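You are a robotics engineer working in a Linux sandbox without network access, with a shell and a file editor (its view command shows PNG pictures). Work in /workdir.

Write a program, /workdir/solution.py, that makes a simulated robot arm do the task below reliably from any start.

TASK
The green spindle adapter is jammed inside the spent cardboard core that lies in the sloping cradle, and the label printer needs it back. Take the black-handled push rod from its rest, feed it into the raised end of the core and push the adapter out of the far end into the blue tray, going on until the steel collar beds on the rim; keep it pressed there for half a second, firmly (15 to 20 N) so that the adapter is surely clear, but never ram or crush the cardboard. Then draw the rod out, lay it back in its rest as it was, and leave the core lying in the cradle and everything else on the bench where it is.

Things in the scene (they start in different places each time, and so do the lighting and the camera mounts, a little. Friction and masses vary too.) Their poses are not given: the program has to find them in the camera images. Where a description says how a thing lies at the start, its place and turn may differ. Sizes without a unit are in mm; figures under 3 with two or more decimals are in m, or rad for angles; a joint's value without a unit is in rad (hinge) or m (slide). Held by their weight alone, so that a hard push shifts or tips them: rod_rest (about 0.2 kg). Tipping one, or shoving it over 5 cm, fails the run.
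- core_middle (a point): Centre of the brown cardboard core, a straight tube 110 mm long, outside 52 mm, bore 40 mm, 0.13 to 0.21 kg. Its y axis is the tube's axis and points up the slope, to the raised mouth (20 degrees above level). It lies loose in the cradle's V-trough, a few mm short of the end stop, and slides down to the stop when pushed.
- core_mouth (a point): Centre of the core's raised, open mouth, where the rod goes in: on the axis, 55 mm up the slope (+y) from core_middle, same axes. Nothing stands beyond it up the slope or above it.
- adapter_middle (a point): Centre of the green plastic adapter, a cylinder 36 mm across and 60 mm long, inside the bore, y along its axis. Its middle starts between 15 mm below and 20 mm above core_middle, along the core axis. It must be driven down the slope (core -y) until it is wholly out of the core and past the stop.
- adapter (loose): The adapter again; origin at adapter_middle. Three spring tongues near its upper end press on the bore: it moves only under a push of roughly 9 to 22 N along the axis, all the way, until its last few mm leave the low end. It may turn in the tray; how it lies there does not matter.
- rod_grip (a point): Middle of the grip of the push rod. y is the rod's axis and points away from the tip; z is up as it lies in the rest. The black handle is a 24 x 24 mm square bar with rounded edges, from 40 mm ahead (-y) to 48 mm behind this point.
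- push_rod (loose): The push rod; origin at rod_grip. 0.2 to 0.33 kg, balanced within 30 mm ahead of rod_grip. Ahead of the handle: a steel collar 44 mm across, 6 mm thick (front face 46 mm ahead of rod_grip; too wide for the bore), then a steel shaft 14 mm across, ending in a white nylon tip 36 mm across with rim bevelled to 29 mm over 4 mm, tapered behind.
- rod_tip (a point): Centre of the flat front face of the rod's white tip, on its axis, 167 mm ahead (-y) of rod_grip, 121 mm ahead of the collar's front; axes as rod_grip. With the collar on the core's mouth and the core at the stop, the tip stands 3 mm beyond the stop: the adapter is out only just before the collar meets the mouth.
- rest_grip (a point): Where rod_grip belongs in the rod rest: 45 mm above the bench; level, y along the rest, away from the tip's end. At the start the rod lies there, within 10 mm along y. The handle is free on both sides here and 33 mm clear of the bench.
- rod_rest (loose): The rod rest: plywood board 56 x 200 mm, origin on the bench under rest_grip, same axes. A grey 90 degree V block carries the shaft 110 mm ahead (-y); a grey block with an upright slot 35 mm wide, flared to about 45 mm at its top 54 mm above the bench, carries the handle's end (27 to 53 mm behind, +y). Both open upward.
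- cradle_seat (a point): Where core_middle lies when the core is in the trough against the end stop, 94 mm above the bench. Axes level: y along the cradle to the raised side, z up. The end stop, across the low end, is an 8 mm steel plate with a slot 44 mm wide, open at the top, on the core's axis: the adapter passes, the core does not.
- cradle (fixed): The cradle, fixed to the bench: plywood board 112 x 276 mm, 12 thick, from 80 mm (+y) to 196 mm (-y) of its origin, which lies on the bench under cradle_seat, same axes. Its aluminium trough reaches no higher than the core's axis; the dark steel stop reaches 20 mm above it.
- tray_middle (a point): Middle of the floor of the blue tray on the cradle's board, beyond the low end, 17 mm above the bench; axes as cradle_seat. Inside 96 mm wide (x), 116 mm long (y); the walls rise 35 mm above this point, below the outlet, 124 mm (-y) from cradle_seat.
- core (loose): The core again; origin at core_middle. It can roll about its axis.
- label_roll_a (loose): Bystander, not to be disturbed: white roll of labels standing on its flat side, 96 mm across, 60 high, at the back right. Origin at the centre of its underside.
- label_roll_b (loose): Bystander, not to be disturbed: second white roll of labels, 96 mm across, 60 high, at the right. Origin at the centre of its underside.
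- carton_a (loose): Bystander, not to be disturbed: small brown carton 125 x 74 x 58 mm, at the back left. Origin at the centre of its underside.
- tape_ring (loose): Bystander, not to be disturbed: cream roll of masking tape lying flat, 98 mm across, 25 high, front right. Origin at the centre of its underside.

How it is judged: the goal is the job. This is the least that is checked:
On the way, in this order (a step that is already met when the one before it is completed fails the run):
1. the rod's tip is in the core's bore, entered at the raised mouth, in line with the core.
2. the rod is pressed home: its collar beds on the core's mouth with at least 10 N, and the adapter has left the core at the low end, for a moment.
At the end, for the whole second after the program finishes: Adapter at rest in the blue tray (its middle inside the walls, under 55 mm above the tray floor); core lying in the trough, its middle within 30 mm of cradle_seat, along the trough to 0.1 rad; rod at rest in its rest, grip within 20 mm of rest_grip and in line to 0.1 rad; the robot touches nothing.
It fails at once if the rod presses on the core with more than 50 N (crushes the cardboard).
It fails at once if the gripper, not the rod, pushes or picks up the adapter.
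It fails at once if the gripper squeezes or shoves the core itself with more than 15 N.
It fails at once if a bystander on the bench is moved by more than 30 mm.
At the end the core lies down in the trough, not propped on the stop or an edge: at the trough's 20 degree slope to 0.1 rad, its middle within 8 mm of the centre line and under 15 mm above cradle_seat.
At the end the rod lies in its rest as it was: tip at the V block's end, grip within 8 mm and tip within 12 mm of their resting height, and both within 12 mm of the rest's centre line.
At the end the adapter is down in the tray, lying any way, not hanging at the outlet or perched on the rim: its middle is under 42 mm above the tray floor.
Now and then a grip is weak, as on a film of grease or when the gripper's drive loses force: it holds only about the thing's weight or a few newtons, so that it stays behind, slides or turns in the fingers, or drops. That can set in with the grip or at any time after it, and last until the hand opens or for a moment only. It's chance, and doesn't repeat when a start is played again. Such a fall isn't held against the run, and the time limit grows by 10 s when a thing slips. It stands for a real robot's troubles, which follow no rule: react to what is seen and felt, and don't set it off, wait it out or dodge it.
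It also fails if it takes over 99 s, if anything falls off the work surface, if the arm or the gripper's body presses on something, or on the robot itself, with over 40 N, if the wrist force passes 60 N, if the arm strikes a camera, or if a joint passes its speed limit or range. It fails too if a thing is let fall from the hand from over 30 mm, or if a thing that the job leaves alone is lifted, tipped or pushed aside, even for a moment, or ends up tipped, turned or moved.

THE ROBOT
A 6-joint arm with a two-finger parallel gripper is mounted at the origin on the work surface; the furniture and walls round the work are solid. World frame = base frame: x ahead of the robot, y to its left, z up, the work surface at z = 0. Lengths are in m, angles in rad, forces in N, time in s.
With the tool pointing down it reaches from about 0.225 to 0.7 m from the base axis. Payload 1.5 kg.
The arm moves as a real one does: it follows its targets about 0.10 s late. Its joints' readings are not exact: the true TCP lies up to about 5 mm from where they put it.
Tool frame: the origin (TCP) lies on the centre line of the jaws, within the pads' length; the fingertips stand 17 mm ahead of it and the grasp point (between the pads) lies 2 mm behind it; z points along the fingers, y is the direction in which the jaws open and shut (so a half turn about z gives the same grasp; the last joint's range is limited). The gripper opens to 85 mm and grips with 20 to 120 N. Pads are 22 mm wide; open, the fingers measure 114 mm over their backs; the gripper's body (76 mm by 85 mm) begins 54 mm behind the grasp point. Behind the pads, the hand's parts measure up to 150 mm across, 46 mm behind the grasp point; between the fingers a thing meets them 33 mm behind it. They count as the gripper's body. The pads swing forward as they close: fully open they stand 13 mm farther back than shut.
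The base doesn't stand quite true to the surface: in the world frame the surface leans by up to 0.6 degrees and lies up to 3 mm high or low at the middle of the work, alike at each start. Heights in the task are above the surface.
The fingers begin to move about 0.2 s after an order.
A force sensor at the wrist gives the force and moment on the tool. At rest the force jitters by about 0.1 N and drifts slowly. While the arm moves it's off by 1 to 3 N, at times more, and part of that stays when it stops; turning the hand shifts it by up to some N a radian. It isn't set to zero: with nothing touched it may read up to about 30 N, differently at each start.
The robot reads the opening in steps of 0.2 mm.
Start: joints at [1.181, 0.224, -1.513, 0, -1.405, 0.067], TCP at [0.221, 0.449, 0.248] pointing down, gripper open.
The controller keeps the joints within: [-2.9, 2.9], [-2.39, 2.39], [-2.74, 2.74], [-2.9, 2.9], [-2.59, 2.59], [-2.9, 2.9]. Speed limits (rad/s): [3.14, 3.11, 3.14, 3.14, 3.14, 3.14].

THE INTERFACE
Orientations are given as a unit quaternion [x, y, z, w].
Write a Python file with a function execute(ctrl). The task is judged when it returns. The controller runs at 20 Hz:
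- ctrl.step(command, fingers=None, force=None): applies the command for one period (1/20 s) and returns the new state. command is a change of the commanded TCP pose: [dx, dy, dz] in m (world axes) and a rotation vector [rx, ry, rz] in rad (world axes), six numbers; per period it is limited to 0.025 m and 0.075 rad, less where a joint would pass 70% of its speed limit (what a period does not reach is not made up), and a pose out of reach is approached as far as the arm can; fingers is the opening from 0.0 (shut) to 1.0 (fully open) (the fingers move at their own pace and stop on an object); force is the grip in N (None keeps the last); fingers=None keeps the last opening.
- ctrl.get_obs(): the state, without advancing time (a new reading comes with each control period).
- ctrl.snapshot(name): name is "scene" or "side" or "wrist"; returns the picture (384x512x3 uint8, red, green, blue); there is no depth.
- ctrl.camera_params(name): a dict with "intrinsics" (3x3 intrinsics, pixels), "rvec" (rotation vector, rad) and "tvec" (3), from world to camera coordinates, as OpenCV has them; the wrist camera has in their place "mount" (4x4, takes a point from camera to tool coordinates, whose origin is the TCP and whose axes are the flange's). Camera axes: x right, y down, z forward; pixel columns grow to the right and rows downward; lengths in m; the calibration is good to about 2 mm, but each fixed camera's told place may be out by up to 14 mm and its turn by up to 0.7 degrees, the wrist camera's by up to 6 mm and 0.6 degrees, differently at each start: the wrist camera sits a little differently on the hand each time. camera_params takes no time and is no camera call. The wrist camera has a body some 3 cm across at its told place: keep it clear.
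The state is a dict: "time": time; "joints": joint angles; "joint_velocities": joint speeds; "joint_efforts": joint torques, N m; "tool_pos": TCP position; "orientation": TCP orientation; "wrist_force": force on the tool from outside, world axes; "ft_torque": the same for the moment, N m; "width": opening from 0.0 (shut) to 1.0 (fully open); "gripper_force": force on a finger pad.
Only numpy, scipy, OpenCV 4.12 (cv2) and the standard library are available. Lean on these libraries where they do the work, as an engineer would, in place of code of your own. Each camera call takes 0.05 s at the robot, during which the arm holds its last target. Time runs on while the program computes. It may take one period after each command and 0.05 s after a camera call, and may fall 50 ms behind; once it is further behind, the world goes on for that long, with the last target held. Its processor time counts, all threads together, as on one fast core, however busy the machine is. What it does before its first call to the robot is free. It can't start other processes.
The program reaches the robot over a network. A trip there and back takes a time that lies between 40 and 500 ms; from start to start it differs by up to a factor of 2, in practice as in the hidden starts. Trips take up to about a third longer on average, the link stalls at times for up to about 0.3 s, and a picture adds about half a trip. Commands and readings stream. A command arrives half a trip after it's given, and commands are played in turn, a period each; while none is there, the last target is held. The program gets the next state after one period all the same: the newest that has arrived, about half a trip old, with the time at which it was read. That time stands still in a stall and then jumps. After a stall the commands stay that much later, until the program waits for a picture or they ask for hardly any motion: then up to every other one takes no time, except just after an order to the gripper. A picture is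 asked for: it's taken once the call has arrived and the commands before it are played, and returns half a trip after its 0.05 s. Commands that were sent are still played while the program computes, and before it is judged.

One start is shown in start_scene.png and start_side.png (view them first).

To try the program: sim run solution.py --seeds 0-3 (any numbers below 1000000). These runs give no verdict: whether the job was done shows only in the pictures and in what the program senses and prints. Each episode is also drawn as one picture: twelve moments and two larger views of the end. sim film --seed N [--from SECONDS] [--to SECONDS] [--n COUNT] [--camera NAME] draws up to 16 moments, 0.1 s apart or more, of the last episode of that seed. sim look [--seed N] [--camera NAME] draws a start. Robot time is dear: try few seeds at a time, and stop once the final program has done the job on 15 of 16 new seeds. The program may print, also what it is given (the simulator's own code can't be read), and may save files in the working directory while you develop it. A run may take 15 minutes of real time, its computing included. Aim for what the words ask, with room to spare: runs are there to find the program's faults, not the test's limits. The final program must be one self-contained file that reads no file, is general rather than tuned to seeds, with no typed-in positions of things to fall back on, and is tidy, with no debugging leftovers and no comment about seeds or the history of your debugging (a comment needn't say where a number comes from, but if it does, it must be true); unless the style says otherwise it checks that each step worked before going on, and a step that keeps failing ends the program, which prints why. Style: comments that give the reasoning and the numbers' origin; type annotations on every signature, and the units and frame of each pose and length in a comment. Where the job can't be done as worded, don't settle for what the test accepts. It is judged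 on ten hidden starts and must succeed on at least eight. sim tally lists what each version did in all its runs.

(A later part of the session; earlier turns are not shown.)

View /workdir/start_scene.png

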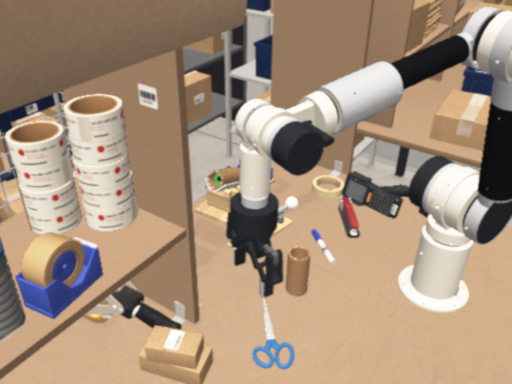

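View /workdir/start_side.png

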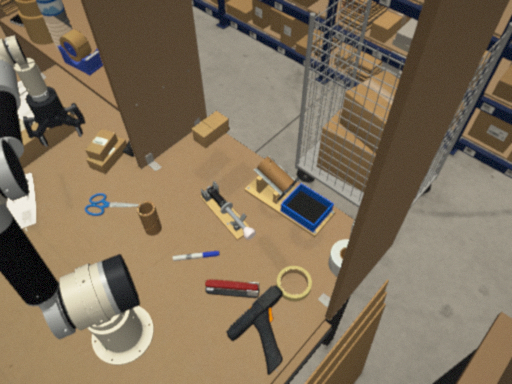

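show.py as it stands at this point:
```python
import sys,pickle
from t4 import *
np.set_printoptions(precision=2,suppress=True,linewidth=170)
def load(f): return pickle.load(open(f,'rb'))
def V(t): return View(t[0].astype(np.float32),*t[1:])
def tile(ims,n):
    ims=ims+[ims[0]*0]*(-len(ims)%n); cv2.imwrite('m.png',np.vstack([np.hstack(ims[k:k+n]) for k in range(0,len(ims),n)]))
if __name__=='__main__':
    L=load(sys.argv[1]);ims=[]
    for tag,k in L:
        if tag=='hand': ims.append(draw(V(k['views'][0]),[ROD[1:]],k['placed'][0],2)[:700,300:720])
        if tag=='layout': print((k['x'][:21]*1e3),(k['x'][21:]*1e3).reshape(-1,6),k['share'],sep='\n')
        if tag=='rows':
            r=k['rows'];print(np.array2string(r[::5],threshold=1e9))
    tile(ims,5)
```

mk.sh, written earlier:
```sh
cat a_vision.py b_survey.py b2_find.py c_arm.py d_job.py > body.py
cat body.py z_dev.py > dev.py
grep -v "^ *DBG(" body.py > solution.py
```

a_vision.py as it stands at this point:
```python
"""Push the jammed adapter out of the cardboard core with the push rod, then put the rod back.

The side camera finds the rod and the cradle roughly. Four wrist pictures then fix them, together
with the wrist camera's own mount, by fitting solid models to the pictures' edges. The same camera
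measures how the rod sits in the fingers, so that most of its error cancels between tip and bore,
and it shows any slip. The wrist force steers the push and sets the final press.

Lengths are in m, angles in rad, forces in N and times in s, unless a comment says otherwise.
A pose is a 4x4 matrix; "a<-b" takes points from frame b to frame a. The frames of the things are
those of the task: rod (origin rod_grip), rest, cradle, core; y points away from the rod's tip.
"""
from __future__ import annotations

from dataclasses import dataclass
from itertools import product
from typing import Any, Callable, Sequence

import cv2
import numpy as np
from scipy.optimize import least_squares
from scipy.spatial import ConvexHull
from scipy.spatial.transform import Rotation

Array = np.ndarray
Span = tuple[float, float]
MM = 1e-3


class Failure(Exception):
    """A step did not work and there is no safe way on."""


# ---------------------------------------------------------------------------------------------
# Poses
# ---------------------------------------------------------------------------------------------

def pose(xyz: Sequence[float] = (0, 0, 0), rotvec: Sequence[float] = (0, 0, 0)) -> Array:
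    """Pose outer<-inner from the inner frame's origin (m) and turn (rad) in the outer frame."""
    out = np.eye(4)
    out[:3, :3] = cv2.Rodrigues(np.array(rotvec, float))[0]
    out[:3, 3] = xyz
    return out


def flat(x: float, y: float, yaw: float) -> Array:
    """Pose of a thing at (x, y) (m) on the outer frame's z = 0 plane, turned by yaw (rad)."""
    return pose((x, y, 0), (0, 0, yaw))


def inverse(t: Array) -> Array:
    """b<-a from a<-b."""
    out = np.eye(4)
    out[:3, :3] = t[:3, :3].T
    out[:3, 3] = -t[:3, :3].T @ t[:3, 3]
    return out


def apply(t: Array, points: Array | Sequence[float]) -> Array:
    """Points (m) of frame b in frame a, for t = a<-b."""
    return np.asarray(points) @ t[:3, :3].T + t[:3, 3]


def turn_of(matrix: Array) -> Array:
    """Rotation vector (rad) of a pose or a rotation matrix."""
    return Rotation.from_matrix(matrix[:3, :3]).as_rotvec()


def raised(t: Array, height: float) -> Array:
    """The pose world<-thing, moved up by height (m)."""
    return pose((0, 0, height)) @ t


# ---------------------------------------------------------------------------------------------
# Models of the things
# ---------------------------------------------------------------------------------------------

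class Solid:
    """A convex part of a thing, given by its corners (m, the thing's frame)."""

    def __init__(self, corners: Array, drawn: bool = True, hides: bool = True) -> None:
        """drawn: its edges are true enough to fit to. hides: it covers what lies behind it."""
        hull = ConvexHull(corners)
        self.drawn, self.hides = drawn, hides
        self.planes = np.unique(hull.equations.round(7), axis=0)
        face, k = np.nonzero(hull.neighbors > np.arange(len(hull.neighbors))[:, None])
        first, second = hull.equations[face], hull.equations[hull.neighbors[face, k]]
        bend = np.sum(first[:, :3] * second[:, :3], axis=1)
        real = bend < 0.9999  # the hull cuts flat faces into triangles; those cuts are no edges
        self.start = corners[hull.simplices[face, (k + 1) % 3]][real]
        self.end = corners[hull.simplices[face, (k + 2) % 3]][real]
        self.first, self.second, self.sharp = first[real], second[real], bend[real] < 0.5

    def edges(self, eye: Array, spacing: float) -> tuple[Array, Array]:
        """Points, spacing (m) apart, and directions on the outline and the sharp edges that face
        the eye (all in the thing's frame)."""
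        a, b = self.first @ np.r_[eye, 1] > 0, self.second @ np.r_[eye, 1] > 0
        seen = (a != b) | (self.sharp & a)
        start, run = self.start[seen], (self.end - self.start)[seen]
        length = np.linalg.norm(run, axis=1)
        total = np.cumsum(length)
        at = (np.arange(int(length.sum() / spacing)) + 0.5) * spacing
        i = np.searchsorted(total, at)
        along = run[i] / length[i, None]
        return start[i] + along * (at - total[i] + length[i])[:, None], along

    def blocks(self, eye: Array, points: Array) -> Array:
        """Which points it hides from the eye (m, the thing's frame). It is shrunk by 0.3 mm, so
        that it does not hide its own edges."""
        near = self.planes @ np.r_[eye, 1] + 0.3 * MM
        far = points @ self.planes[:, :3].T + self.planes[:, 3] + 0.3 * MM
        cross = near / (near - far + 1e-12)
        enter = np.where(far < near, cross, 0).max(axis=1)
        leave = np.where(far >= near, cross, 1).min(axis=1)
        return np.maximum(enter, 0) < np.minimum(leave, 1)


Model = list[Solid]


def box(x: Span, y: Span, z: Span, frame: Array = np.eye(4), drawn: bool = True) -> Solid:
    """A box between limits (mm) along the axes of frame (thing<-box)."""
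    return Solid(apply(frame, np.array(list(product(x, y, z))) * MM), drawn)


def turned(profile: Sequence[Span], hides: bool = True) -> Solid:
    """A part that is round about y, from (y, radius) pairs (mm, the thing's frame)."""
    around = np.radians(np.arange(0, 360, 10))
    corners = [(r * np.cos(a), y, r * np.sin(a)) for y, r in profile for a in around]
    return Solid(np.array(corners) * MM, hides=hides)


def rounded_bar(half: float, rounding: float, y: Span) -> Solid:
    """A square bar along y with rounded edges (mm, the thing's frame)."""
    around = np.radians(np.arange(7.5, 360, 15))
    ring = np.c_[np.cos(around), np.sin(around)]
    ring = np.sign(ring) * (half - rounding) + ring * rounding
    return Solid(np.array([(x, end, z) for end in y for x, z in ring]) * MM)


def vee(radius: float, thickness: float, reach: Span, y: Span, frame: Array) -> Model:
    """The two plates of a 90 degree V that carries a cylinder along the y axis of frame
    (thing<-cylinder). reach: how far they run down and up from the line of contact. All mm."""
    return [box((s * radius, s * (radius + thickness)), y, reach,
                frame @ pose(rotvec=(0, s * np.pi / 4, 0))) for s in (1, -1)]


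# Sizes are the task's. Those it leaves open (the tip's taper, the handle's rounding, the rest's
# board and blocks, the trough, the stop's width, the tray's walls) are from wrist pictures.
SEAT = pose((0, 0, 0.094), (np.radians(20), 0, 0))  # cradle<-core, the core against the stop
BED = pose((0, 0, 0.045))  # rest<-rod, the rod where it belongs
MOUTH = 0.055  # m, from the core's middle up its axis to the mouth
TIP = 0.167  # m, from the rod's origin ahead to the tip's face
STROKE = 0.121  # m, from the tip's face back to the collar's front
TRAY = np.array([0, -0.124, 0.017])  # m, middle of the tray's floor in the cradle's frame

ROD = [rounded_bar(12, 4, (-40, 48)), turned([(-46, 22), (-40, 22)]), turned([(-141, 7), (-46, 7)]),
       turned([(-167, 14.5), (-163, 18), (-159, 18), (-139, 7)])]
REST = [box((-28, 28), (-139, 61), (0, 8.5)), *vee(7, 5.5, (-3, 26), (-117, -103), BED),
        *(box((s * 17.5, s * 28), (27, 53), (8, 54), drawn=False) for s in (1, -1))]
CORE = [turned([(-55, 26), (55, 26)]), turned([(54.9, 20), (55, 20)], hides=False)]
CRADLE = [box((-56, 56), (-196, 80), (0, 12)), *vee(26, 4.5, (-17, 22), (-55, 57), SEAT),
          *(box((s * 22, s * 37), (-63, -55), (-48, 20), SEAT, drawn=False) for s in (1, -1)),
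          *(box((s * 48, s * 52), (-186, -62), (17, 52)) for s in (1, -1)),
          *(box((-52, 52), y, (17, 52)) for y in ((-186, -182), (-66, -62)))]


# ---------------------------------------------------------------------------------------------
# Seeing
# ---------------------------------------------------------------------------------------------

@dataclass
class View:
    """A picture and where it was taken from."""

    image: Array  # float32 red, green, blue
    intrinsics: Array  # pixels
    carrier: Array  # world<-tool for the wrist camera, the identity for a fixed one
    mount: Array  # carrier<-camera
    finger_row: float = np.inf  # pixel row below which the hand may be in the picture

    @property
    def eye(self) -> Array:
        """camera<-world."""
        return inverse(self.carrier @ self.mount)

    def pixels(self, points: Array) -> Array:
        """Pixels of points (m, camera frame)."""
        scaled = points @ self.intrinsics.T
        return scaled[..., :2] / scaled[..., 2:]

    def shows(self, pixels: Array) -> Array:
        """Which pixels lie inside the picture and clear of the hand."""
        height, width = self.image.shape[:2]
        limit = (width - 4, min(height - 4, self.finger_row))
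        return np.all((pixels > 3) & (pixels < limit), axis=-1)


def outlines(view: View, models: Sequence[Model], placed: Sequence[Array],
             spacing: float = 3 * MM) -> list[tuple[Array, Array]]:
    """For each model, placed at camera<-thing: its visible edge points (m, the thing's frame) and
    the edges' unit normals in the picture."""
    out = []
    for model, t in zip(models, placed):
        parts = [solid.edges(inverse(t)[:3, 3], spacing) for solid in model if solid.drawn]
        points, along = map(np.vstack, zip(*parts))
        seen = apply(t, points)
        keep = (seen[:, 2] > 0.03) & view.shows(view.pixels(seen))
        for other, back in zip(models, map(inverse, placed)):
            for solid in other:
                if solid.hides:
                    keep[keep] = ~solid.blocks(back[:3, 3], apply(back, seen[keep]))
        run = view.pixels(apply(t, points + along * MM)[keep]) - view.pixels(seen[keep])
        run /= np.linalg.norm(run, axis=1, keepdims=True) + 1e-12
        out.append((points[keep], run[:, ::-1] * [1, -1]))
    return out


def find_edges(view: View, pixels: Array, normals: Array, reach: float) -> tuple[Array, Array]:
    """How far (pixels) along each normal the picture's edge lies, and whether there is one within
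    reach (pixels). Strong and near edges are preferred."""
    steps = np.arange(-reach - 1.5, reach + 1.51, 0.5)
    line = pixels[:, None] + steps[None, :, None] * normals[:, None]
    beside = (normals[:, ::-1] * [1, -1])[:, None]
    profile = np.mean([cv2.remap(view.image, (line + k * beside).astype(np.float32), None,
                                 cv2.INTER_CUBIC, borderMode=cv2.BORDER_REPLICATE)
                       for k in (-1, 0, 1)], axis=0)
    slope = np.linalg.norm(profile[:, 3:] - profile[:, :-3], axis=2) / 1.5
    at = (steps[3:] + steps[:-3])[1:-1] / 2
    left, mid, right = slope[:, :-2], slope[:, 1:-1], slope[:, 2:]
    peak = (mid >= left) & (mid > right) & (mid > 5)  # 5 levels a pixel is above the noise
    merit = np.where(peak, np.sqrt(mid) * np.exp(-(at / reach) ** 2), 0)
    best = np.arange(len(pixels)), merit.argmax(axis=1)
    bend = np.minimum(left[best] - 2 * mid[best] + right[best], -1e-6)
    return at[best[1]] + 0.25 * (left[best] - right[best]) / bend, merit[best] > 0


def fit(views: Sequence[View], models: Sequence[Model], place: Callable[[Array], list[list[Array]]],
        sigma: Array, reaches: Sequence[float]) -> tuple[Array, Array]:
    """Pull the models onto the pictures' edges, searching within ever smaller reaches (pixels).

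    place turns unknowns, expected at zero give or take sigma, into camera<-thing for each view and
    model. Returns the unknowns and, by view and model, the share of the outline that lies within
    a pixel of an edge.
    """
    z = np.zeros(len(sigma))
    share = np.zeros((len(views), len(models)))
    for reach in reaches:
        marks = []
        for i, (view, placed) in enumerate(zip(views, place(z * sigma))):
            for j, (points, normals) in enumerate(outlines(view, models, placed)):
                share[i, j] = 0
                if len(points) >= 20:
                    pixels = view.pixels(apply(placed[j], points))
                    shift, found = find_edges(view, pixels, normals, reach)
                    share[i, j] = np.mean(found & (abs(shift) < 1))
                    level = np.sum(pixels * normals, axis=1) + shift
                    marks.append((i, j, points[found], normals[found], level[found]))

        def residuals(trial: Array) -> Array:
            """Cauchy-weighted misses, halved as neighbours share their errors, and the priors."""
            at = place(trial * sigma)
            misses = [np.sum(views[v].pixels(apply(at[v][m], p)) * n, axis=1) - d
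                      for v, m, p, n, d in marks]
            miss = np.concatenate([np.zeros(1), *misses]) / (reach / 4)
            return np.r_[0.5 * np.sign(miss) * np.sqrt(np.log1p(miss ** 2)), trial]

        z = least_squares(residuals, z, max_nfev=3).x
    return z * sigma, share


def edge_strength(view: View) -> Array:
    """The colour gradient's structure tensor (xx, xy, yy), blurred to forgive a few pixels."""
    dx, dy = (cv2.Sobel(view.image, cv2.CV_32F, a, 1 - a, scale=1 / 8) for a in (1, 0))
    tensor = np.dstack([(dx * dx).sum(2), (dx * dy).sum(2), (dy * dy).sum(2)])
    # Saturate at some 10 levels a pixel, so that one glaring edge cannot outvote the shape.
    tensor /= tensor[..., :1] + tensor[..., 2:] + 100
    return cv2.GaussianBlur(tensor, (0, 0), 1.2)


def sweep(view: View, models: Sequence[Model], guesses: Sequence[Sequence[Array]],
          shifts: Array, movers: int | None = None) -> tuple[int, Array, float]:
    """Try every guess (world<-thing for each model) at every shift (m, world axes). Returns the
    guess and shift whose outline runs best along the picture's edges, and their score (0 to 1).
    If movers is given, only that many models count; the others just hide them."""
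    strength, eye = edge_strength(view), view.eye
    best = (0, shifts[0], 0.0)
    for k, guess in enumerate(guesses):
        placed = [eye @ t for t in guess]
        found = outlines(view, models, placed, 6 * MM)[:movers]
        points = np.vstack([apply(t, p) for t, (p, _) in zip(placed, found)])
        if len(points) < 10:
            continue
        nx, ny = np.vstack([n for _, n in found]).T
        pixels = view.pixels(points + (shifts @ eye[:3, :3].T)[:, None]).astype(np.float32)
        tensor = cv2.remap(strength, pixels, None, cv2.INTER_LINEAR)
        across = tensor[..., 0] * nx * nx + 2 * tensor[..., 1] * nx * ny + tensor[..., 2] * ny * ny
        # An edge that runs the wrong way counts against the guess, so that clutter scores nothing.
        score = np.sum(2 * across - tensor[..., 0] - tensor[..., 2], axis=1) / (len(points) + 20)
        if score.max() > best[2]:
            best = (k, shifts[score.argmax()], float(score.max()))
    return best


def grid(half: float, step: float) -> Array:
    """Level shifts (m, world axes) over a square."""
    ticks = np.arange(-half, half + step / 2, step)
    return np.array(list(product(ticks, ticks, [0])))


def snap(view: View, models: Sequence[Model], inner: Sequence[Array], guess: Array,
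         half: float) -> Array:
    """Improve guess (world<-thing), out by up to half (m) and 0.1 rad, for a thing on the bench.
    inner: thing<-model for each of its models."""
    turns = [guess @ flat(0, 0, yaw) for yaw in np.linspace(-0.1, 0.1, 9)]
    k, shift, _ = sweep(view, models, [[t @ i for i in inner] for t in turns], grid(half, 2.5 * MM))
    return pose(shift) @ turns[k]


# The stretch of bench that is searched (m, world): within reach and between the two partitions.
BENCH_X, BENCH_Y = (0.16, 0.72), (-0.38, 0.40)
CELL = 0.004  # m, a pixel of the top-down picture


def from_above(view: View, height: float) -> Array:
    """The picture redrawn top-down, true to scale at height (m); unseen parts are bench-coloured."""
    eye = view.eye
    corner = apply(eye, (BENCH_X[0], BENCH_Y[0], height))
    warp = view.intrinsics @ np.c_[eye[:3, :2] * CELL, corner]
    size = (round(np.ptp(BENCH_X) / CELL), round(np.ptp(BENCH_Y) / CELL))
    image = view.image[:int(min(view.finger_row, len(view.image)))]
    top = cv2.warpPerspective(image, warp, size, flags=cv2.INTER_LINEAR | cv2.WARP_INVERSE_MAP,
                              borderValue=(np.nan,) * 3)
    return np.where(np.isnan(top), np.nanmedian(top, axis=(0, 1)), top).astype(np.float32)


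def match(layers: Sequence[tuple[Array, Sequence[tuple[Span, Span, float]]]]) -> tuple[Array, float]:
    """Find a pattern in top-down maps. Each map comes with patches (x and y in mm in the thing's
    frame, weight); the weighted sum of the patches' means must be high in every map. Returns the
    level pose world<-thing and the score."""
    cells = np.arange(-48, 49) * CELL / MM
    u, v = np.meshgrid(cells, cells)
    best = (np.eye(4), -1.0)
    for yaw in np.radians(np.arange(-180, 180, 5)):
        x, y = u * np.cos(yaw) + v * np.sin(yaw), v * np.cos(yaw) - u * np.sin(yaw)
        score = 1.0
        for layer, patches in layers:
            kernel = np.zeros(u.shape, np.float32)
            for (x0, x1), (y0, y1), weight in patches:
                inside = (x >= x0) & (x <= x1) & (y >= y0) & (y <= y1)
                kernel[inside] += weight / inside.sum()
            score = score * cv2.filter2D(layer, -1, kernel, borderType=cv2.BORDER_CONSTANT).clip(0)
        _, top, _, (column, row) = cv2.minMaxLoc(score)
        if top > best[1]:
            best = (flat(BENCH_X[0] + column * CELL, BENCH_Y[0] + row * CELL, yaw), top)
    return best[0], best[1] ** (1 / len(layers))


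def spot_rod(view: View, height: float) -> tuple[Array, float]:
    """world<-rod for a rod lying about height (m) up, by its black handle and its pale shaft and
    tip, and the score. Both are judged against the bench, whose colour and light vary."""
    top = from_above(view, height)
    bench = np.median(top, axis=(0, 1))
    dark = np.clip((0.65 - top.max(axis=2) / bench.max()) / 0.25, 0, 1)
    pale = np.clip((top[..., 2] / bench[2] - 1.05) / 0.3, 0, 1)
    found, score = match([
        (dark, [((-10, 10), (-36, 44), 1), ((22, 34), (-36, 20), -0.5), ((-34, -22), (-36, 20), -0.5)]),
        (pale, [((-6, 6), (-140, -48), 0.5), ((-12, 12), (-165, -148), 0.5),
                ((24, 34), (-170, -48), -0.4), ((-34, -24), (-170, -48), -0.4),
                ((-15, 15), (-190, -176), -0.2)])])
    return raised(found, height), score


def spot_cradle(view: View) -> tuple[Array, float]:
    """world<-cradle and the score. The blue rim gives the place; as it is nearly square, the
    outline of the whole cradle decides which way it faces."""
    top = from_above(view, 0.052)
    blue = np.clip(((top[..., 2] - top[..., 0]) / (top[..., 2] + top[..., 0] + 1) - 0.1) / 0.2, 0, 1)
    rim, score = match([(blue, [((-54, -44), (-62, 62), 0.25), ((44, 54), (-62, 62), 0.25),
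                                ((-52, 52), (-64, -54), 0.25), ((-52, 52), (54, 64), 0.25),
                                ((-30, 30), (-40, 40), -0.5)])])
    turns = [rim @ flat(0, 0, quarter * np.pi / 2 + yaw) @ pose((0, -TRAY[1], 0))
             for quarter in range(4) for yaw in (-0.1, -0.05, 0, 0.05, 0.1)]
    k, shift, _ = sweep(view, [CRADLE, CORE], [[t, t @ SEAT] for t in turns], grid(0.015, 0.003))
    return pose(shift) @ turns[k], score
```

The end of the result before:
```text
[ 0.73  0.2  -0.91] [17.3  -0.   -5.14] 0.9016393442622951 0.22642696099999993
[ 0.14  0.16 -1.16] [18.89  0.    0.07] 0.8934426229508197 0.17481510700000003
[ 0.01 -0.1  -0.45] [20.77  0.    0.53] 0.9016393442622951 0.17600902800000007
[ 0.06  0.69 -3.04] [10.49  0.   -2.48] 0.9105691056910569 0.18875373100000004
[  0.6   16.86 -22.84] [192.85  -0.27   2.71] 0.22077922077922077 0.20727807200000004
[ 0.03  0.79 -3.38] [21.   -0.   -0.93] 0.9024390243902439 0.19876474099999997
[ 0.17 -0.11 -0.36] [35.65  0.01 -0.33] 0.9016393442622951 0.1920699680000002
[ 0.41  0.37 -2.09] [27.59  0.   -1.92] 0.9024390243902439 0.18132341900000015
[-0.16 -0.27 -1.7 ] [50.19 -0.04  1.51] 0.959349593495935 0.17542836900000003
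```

```bash
cd /workdir; cat > t6.py <<'E'
from show import *
L=load('d/r344075.pkl');H=[k for t,k in L if t=='hand']
ims=[]
for i in (2,3):
    im=H[i]['views'][0][0]
    for row in (20,120,222):
        print(i,row);c=slice(222,236) if row<200 else slice(190,204);c2=slice(256,270) if row<200 else slice(292,306)
        for ch in range(3): print(im[row-1:row+2,c,ch].mean(0).astype(int),im[row-1:row+2,c2,ch].mean(0).astype(int))
    ims.append(cv2.resize(im[170:290,180:320,::-1],None,fx=7,fy=7,interpolation=cv2.INTER_CUBIC))
tile(ims,2)
E
python3 t6.py
```

View /workdir/m.png

```text
2 20
[163 163 160 148 135 137 144 150 155 159 161 163 164 165] [158 153 147 142 135 129 122 114 124 147 159 161 161 161]
[140 140 137 130 123 128 135 141 146 151 155 159 162 165] [148 143 138 133 127 120 114 106 110 128 138 139 139 139]
[ 99  98  97  98 103 111 118 123 128 132 136 140 142 145] [130 126 121 116 111 105  99  90  87  92  98  99  99 100]
2 120
[179 186 195 208 221 219 185 145 140 148 155 159 162 164] [159 154 149 142 137 129 121 135 187 225 229 228 227 225]
[174 178 183 192 204 200 170 135 132 140 146 151 156 160] [150 145 140 134 128 121 113 125 171 208 215 214 212 209]
[138 135 131 128 130 127 117 111 115 122 127 132 137 140] [130 127 122 116 111 105  97  96 112 130 134 134 133 131]
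2 222
[160 162 162 162 161 154 138 130 130 131 130 127 121 114] [125 125 122 119 114 116 136 157 162 161 161 161 162 162]
[137 138 139 138 137 133 125 121 123 124 123 118 113 107] [117 117 114 111 107 106 119 134 138 137 138 138 139 139]
[ 95  96  97  96  96  98 102 106 108 109 108 105 100  95] [103 102 100  97  93  88  88  95  97  96  96  96  97  97]
3 20
[166 166 164 158 150 151 157 163 169 172 174 176 176 177] [168 163 157 150 143 136 128 120 127 148 161 163 163 162]
[142 141 141 140 139 142 148 153 159 165 169 173 176 179] [158 153 147 141 134 128 120 112 113 128 137 139 138 138]
[102 101 102 110 119 124 130 135 140 145 149 153 155 157] [139 135 130 125 119 112 105  96  91  93  97  98  98  98]
3 120
[164 164 162 163 163 156 147 146 154 160 167 172 174 176] [169 164 157 150 142 134 124 122 140 161 166 165 165 165]
[141 140 140 140 140 135 132 136 145 151 157 163 169 173] [159 153 147 141 134 125 116 111 122 138 141 141 141 141]
[101 100 100 100  99 100 106 118 127 133 140 144 149 153] [140 136 130 124 118 111 102  94  94  99 101 102 102 101]
3 222
[133 132 132 132 131 132 134 137 138 138 134 125 114 103] [125 127 126 123 119 124 147 170 175 175 174 174 174 174]
[ 99  99  99  99  98 105 119 128 131 129 125 118 107  97] [116 118 118 114 110 113 127 144 148 148 147 147 146 147]
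[ 63  63  63  63  64  77 100 113 116 114 111 105  95  86] [103 104 104 101  97  94  95 103 104 105 104 105 104 103]
```

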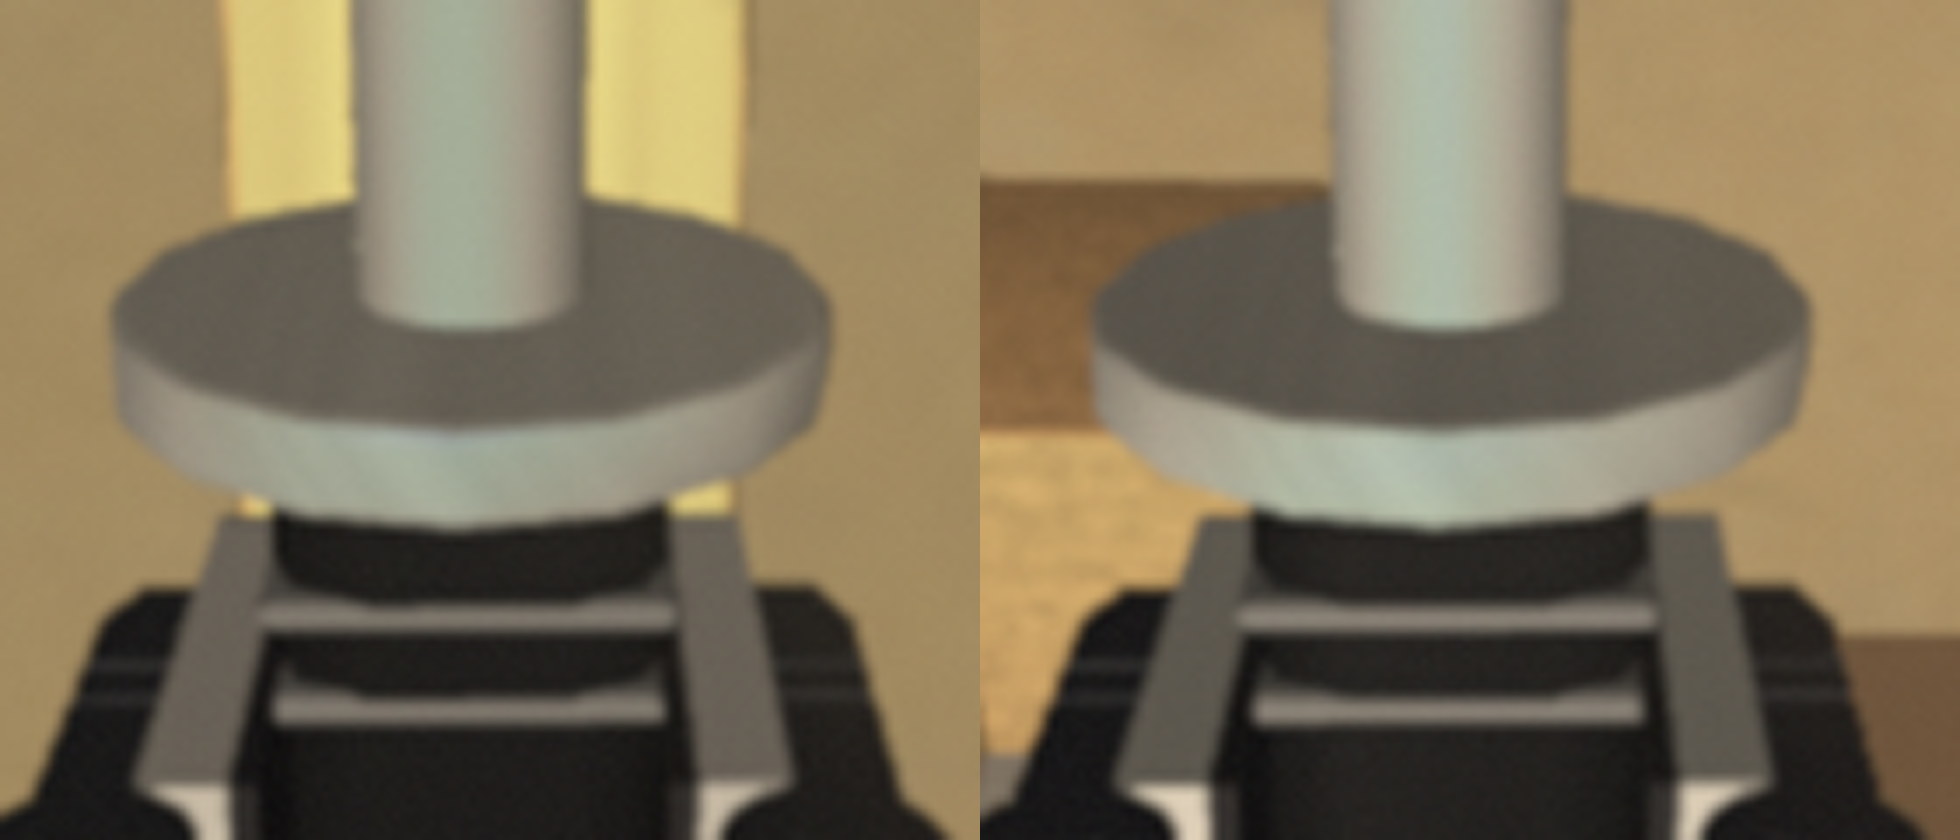

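```bash
cd /workdir; cat > t7.py <<'E'
from show import *
import dev,time
L=load(sys.argv[1]);fe=dev.find_edges
dev.ROD[1:3]=[dev.turned([(-46, 21.7), (-40, 21.7)]), dev.turned([(-141, 6.9), (-46, 6.9)])]
for gam in (1,2.2):
  for wl in (1,.5,.3,.15):
    M=np.eye(3)-(1-wl)*np.ones((3,3))/3
    def f(view,*a):
        im=(150*(view.image/150)**gam/gam**.7)@M.astype(np.float32)/wl**.5
        return fe(dev.View(im.astype(np.float32),view.intrinsics,view.carrier,view.mount),*a)
    dev.find_edges=f;out=[]
    for i,k in enumerate([k for t,k in L if t=='hand']):
        if i==4: continue
        v=dev.View(k['views'][0][0].astype(np.float32),*k['views'][0][1:])
        s,sh=dev.see_held_rod(v,inverse(dev.GRASP),None);d=dev.GRASP@s
        out.append([apply(d,(0,-.04,0))[2]*1e3,apply(d,(0,-TIP,0))[2]*1e3,sh])
    o=np.array(out).T;print(gam,wl,'collar',o[0],'tip',o[1],o[2].min().round(2))
E
python3 t7.py d/r344075.pkl
```

```text
1 1 collar [ 0.24 -0.79  0.06 -1.62 -1.74 -0.41 -0.69 -2.27] tip [-1.96 -2.83 -2.25 -2.79 -4.75 -4.36 -4.86 -8.37] 0.85
1 0.5 collar [ 0.01 -0.85  0.    0.3   0.05 -0.33 -0.79 -2.51] tip [-2.12 -2.87 -2.27 -1.5  -3.61 -4.23 -4.97 -8.54] 0.86
1 0.3 collar [-0.27 -0.86 -0.16  0.48  0.14 -0.43 -1.03 -2.51] tip [-2.32 -2.87 -2.37 -1.42 -3.52 -4.33 -5.21 -8.58] 0.87
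1 0.15 collar [-0.43 -0.95 -0.26  0.41  0.17 -0.43 -1.01 -2.73] tip [-2.37 -2.91 -2.39 -1.48 -3.49 -4.3  -5.19 -8.69] 0.85
2.2 1 collar [ 0.5  -0.49  0.56 -1.96 -2.33  0.04 -0.47 -1.72] tip [-0.93 -1.78 -1.2  -2.41 -4.68 -3.32 -3.9  -7.32] 0.74
2.2 0.5 collar [ 0.39 -0.47  0.42  0.44 -0.15  0.33 -0.47 -1.68] tip [-1.   -1.76 -1.27 -0.79 -3.24 -3.01 -3.88 -7.28] 0.73
2.2 0.3 collar [ 0.18 -0.56  0.49  0.61  0.51  0.38 -0.7  -2.2 ] tip [-1.19 -1.8  -1.2  -0.69 -2.66 -2.97 -4.08 -7.64] 0.75
2.2 0.15 collar [ 0.15 -0.59  0.42  0.57  0.63  0.32 -0.84 -2.3 ] tip [-1.17 -1.77 -1.16 -0.64 -2.6  -2.93 -4.16 -7.63] 0.78
```

```bash
cd /workdir; python3 - <<'E'
s=open('a_vision.py').read()
s=s.replace('''    slope = np.linalg.norm(profile[:, 3:]''','''    # Shading darkens a round part towards its outline and would pull the edge inward. Colour
    # changes at the outline alone, so brightness is weighted down to 0.3 of it.
    profile = (profile - 0.7 * profile.mean(axis=2, keepdims=True)) / np.sqrt(0.3)
    slope = np.linalg.norm(profile[:, 3:]''')
s=s.replace("turned([(-46, 22), (-40, 22)]), turned([(-141, 7), (-46, 7)]),","turned([(-46, 21.7), (-40, 21.7)]), turned([(-141, 6.9), (-46, 6.9)]),")
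s=s.replace("the tray's walls) are from wrist pictures.","the tray's walls) are from wrist pictures.\n# Collar and shaft show as 16-sided there, and so have their mean radii.")
open('a_vision.py','w').write(s)
E
sh mk.sh; time sim run dev.py --seeds 2-5
```

```text
seed 2: ran (69.84 s, 3.32 s of it while the program computed)
  peaks (forces smoothed over 0.04 s; joint_speed as a share of its limit): {'wrist_N': 16.67, 'joint_speed': 0.27}
  printed:
    d/r333722.pkl
    survey: outlines matched: core [0.89 1.  ], rod [0.78 0.88]
      9.8 s  rod at [0.439 0.179 0.043], cradle at [ 0.576  0.096 -0.004]
          # ref: [ 0.3  0.2 -0.9] [ 0.009 -0.     0.001] share 0.87
     14.5 s  the rod met something on its way
     17.2 s  rod laid down
     18.8 s  rest check: matched [0.93 0.87], rod 2.5 mm off its bed, 6.7 mm along it
          # ref: [ 0.4  0.4 -1. ] [ 0.01  -0.     0.001] share 0.89
     23.0 s  the rod met something on its way
     25.7 s  rod laid down
     27.2 s  rest check: matched [0.93 0.89], rod 2.4 mm off its bed, 6.9 mm along it
          # ref: [ 0.3  0.5 -1.3] [ 0.009 -0.     0.002] share 0.89
          # 32.0 collar [ 0.  -0.2  0.2] tip [-0.1 -0.2  0.1] share 0.89 grip 98 gap 22.3
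     32.0 s  rod in hand
          # 35.0 collar [ 0.1 -0.6  1.1] tip [-0.2 -0.6  1. ] share 0.91 grip 98 gap 22.3
          # 46.5 collar [ 0.1 -0.1 -0.1] tip [-0.  -0.1 -0.5] share 0.86 grip 98 gap 22.3
     54.2 s  collar bedded at 120.5 mm: 15.7 to 17.3 N for 0.6 s; gave way by [-0.5  1.5] mm
          # 54.8 collar [  0.   11.8 -20.8] tip [  0.   12.3 -32.4] share 0.00 grip 101 gap 22.3
     54.8 s  the rod in the fingers is hard to make out
          # green 242 at [0.006 0.023 0.018]
          # 57.6 collar [ 0.1 -0.  -0.4] tip [ 0.3 -0.  -0.3] share 0.87 grip 100 gap 22.3
          # 59.4 collar [ 0.1 -0.4  0.5] tip [ 0.1 -0.4  0.3] share 0.90 grip 100 gap 22.3
          # 63.5 collar [ 0.1 -0.2  0.2] tip [-0.  -0.2 -0.1] share 0.87 grip 100 gap 22.3
     66.8 s  rod laid down
     68.3 s  rest check: matched [0.92 0.9 ], rod 2.5 mm off its bed, 6.2 mm along it
     68.3 s  done
seed 3: stopped at 119.01 s: out of time (119.01 s, 3.9 s of it while the program computed)
  peaks (forces smoothed over 0.04 s; joint_speed as a share of its limit): {'wrist_N': 34.28, 'joint_speed': 0.27}
  printed:
    d/r352216.pkl
    survey: outlines matched: core [0.93 1.  ], rod [0.75 0.76]
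     10.8 s  rod at [0.461 0.241 0.04 ], cradle at [ 0.523 -0.019 -0.   ]
          # ref: [0.2 0.  1.9] [ 0.012 -0.     0.003] share 0.92
          # 16.4 collar [ 0.   0.1 -2.4] tip [ 0.2  0.1 -2.5] share 0.89 grip 100 gap 22.3
     16.4 s  rod in hand
          # 19.4 collar [ 0.  -0.  -1.9] tip [ 0.5 -0.  -1.6] share 0.86 grip 100 gap 22.3
          # 30.2 collar [ 0.   0.3 -2.8] tip [ 0.3  0.3 -2.6] share 0.85 grip 100 gap 22.3
     39.0 s  collar bedded at 120.3 mm: 15.9 to 17.1 N for 0.6 s; gave way by [0.7 0.9] mm
          # 39.6 collar [  0.   13.5 -26.8] tip [ -0.1  14.3 -41.4] share 0.85 grip 100 gap 22.3
     39.6 s  the rod has slipped: collar by [  0.  14. -27.] mm, tip by [ -0.  14. -41.] mm
          # 44.9 collar [ -0.3 -10.2   9.9] tip [ -0.  -10.1  15.2] share 0.64 grip 100 gap 22.3
     44.9 s  the rod has slipped: collar by [ -0. -10.  10.] mm, tip by [ -0. -10.  15.] mm
          # 47.3 collar [ 0.6 -2.9 11.2] tip [ 1.  -2.9 11. ] share 0.85 grip 100 gap 22.3
     47.3 s  the rod has slipped: collar by [ 1. -3. 11.] mm, tip by [ 1. -3. 11.] mm
     49.7 s  the rod jammed in the core
          # 52.1 collar [ 0.1 -0.   0.1] tip [ 0.7 -0.  -0.1] share 0.89 grip 100 gap 22.3
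     55.5 s  rod laid down
     57.1 s  rest check: matched [0.95 0.8 ], rod 4.7 mm off its bed, 2.9 mm along it
          # ref: [0.2 0.3 2.2] [ 0.013 -0.    -0.   ] share 0.91
          # 62.0 collar [-0.   0.1 -0.5] tip [ 0.3  0.1 -0.4] share 0.89 grip 98 gap 22.3
     62.0 s  rod in hand
          # 65.0 collar [-0.  -0.1  0. ] tip [ 0.5 -0.1  0.4] share 0.88 grip 98 gap 22.3
          # 76.3 collar [-0.1  0.1 -0.8] tip [0.5 0.1 0.2] share 0.83 grip 98 gap 22.3
     85.8 s  collar bedded at 120.2 mm: 16.0 to 17.2 N for 0.6 s; gave way by [-0.  -3.7] mm
          # 86.6 collar [ -0.3  13.6 -27.2] tip [ -0.4  13.8 -35.3] share 0.65 grip 98 gap 22.3
     86.6 s  the rod has slipped: collar by [ -0.  14. -27.] mm, tip by [ -0.  14. -35.] mm
          # 91.8 collar [ -0.5 -10.2  13.7] tip [ -0.2 -10.1  19.8] share 0.59 grip 99 gap 22.3
     91.8 s  the rod has slipped: collar by [ -0. -10.  14.] mm, tip by [ -0. -10.  20.] mm
          # 94.6 collar [ 0.8 -3.1 12. ] tip [ 0.8 -3.1 12.3] share 0.84 grip 99 gap 22.3
     94.6 s  the rod has slipped: collar by [ 1. -3. 12.] mm, tip by [ 1. -3. 12.] mm
     97.1 s  the rod jammed in the core
          # 99.5 collar [ 0.1 -0.4  1.1] tip [ 0.7 -0.3  2.9] share 0.88 grip 99 gap 22.3
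    103.0 s  rod laid down
    104.5 s  rest check: matched [0.96 0.78], rod 4.8 mm off its bed, 2.3 mm along it
          # ref: [0.1 0.2 1.7] [0.011 0.    0.003] share 0.88
          # 109.3 collar [ 0.1  0.3 -2.2] tip [ 0.3  0.3 -2.4] share 0.86 grip 101 gap 22.3
    109.3 s  rod in hand
          # 112.3 collar [ 0.   0.  -1.4] tip [ 0.6  0.  -1.3] share 0.88 grip 102 gap 22.3
seed 4: stopped at 99.01 s: out of time (99.01 s, 3.27 s of it while the program computed)
  peaks (forces smoothed over 0.04 s; joint_speed as a share of its limit): {'wrist_N': 33.74, 'joint_speed': 0.26}
  printed:
    d/r350961.pkl
    survey: outlines matched: core [0.9  0.99], rod [0.81 0.91]
     10.5 s  rod at [0.417 0.225 0.041], cradle at [ 0.547  0.058 -0.005]
          # ref: [ 0.3  0.3 -1.7] [ 0.011 -0.     0.001] share 0.90
          # 16.0 collar [ 0.  -0.2  0.4] tip [ 0.1 -0.2  0. ] share 0.92 grip 98 gap 22.3
     16.0 s  rod in hand
          # 19.1 collar [ 0.  -0.2  0.4] tip [-0.4 -0.2  0.6] share 0.89 grip 98 gap 22.3
          # 30.1 collar [ 0.1 -0.1 -0.1] tip [ 0.3 -0.1  0.1] share 0.88 grip 98 gap 22.3
     39.7 s  collar bedded at 120.6 mm: 15.9 to 16.7 N for 0.6 s; gave way by [0. 0.] mm
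          # 40.4 collar [  0.2  10.2 -19. ] tip [  0.2  11.1 -34.1] share 0.95 grip 103 gap 22.3
     40.4 s  the rod has slipped: collar by [  0.  10. -19.] mm, tip by [  0.  11. -34.] mm
          # 45.6 collar [ 0.  -9.8 13.2] tip [ 0.8 -9.8 13. ] share 0.95 grip 103 gap 22.3
     45.6 s  the rod has slipped: collar by [  0. -10.  13.] mm, tip by [  1. -10.  13.] mm
          # 48.4 collar [ 0.1 -0.1  0.6] tip [ 0.3 -0.1  1.2] share 0.91 grip 104 gap 22.3
     50.1 s  the rod jammed in the core
          # 52.5 collar [ 0.2 -0.4  1.2] tip [ 1.  -0.4  0.4] share 0.92 grip 103 gap 22.3
     56.0 s  rod laid down
     57.7 s  rest check: matched [0.96 0.87], rod 4.2 mm off its bed, 6.8 mm along it
          # ref: [ 0.2  0.3 -1.8] [0.011 0.    0.002] share 0.90
          # 62.5 collar [ 0.1 -0.2  0.4] tip [ 0.1 -0.2  0. ] share 0.88 grip 98 gap 22.3
     62.5 s  rod in hand
          # 65.6 collar [ 0.1 -0.4  0.8] tip [-0.4 -0.3  0.6] share 0.92 grip 98 gap 22.3
          # 77.7 collar [ 0.2  0.1 -0.6] tip [ 0.8  0.1 -0.2] share 0.88 grip 98 gap 22.3
     87.2 s  collar bedded at 120.6 mm: 16.0 to 16.8 N for 0.6 s; gave way by [-0.  -0.6] mm
          # 87.9 collar [  0.    8.5 -15.8] tip [  0.    9.  -27.5] share 0.90 grip 98 gap 22.3
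     87.9 s  the rod has slipped: collar by [  0.   8. -16.] mm, tip by [  0.   9. -28.] mm
          # 93.0 collar [ 0.  -8.3 11.3] tip [-0.  -8.3 11.4] share 0.90 grip 99 gap 22.3
     93.0 s  the rod has slipped: collar by [ 0. -8. 11.] mm, tip by [-0. -8. 11.] mm
          # 95.6 collar [ 0.  -0.   0.3] tip [ 0.1 -0.   2.6] share 0.93 grip 99 gap 22.3
     97.3 s  the rod jammed in the core
seed 5: ran (13.49 s, 1.52 s of it while the program computed)
  peaks (forces smoothed over 0.04 s; joint_speed as a share of its limit): {'wrist_N': 1.12, 'joint_speed': 0.33}
  printed:
    d/r326108.pkl
    survey: outlines matched: core [0.92 0.11], rod [0.64 0.73]
    stopped: the core and the rod do not fit the wrist pictures
seed 2 drawn, picture: /workdir/pics/film_8_2.png
seed 3 drawn, picture: /workdir/pics/film_8_3.png
seed 4 drawn, picture: /workdir/pics/film_8_4.png
seed 5 drawn, picture: /workdir/pics/film_8_5.png
4 run

real	2m7.479s
user	0m0.026s
sys	0m0.000s
```

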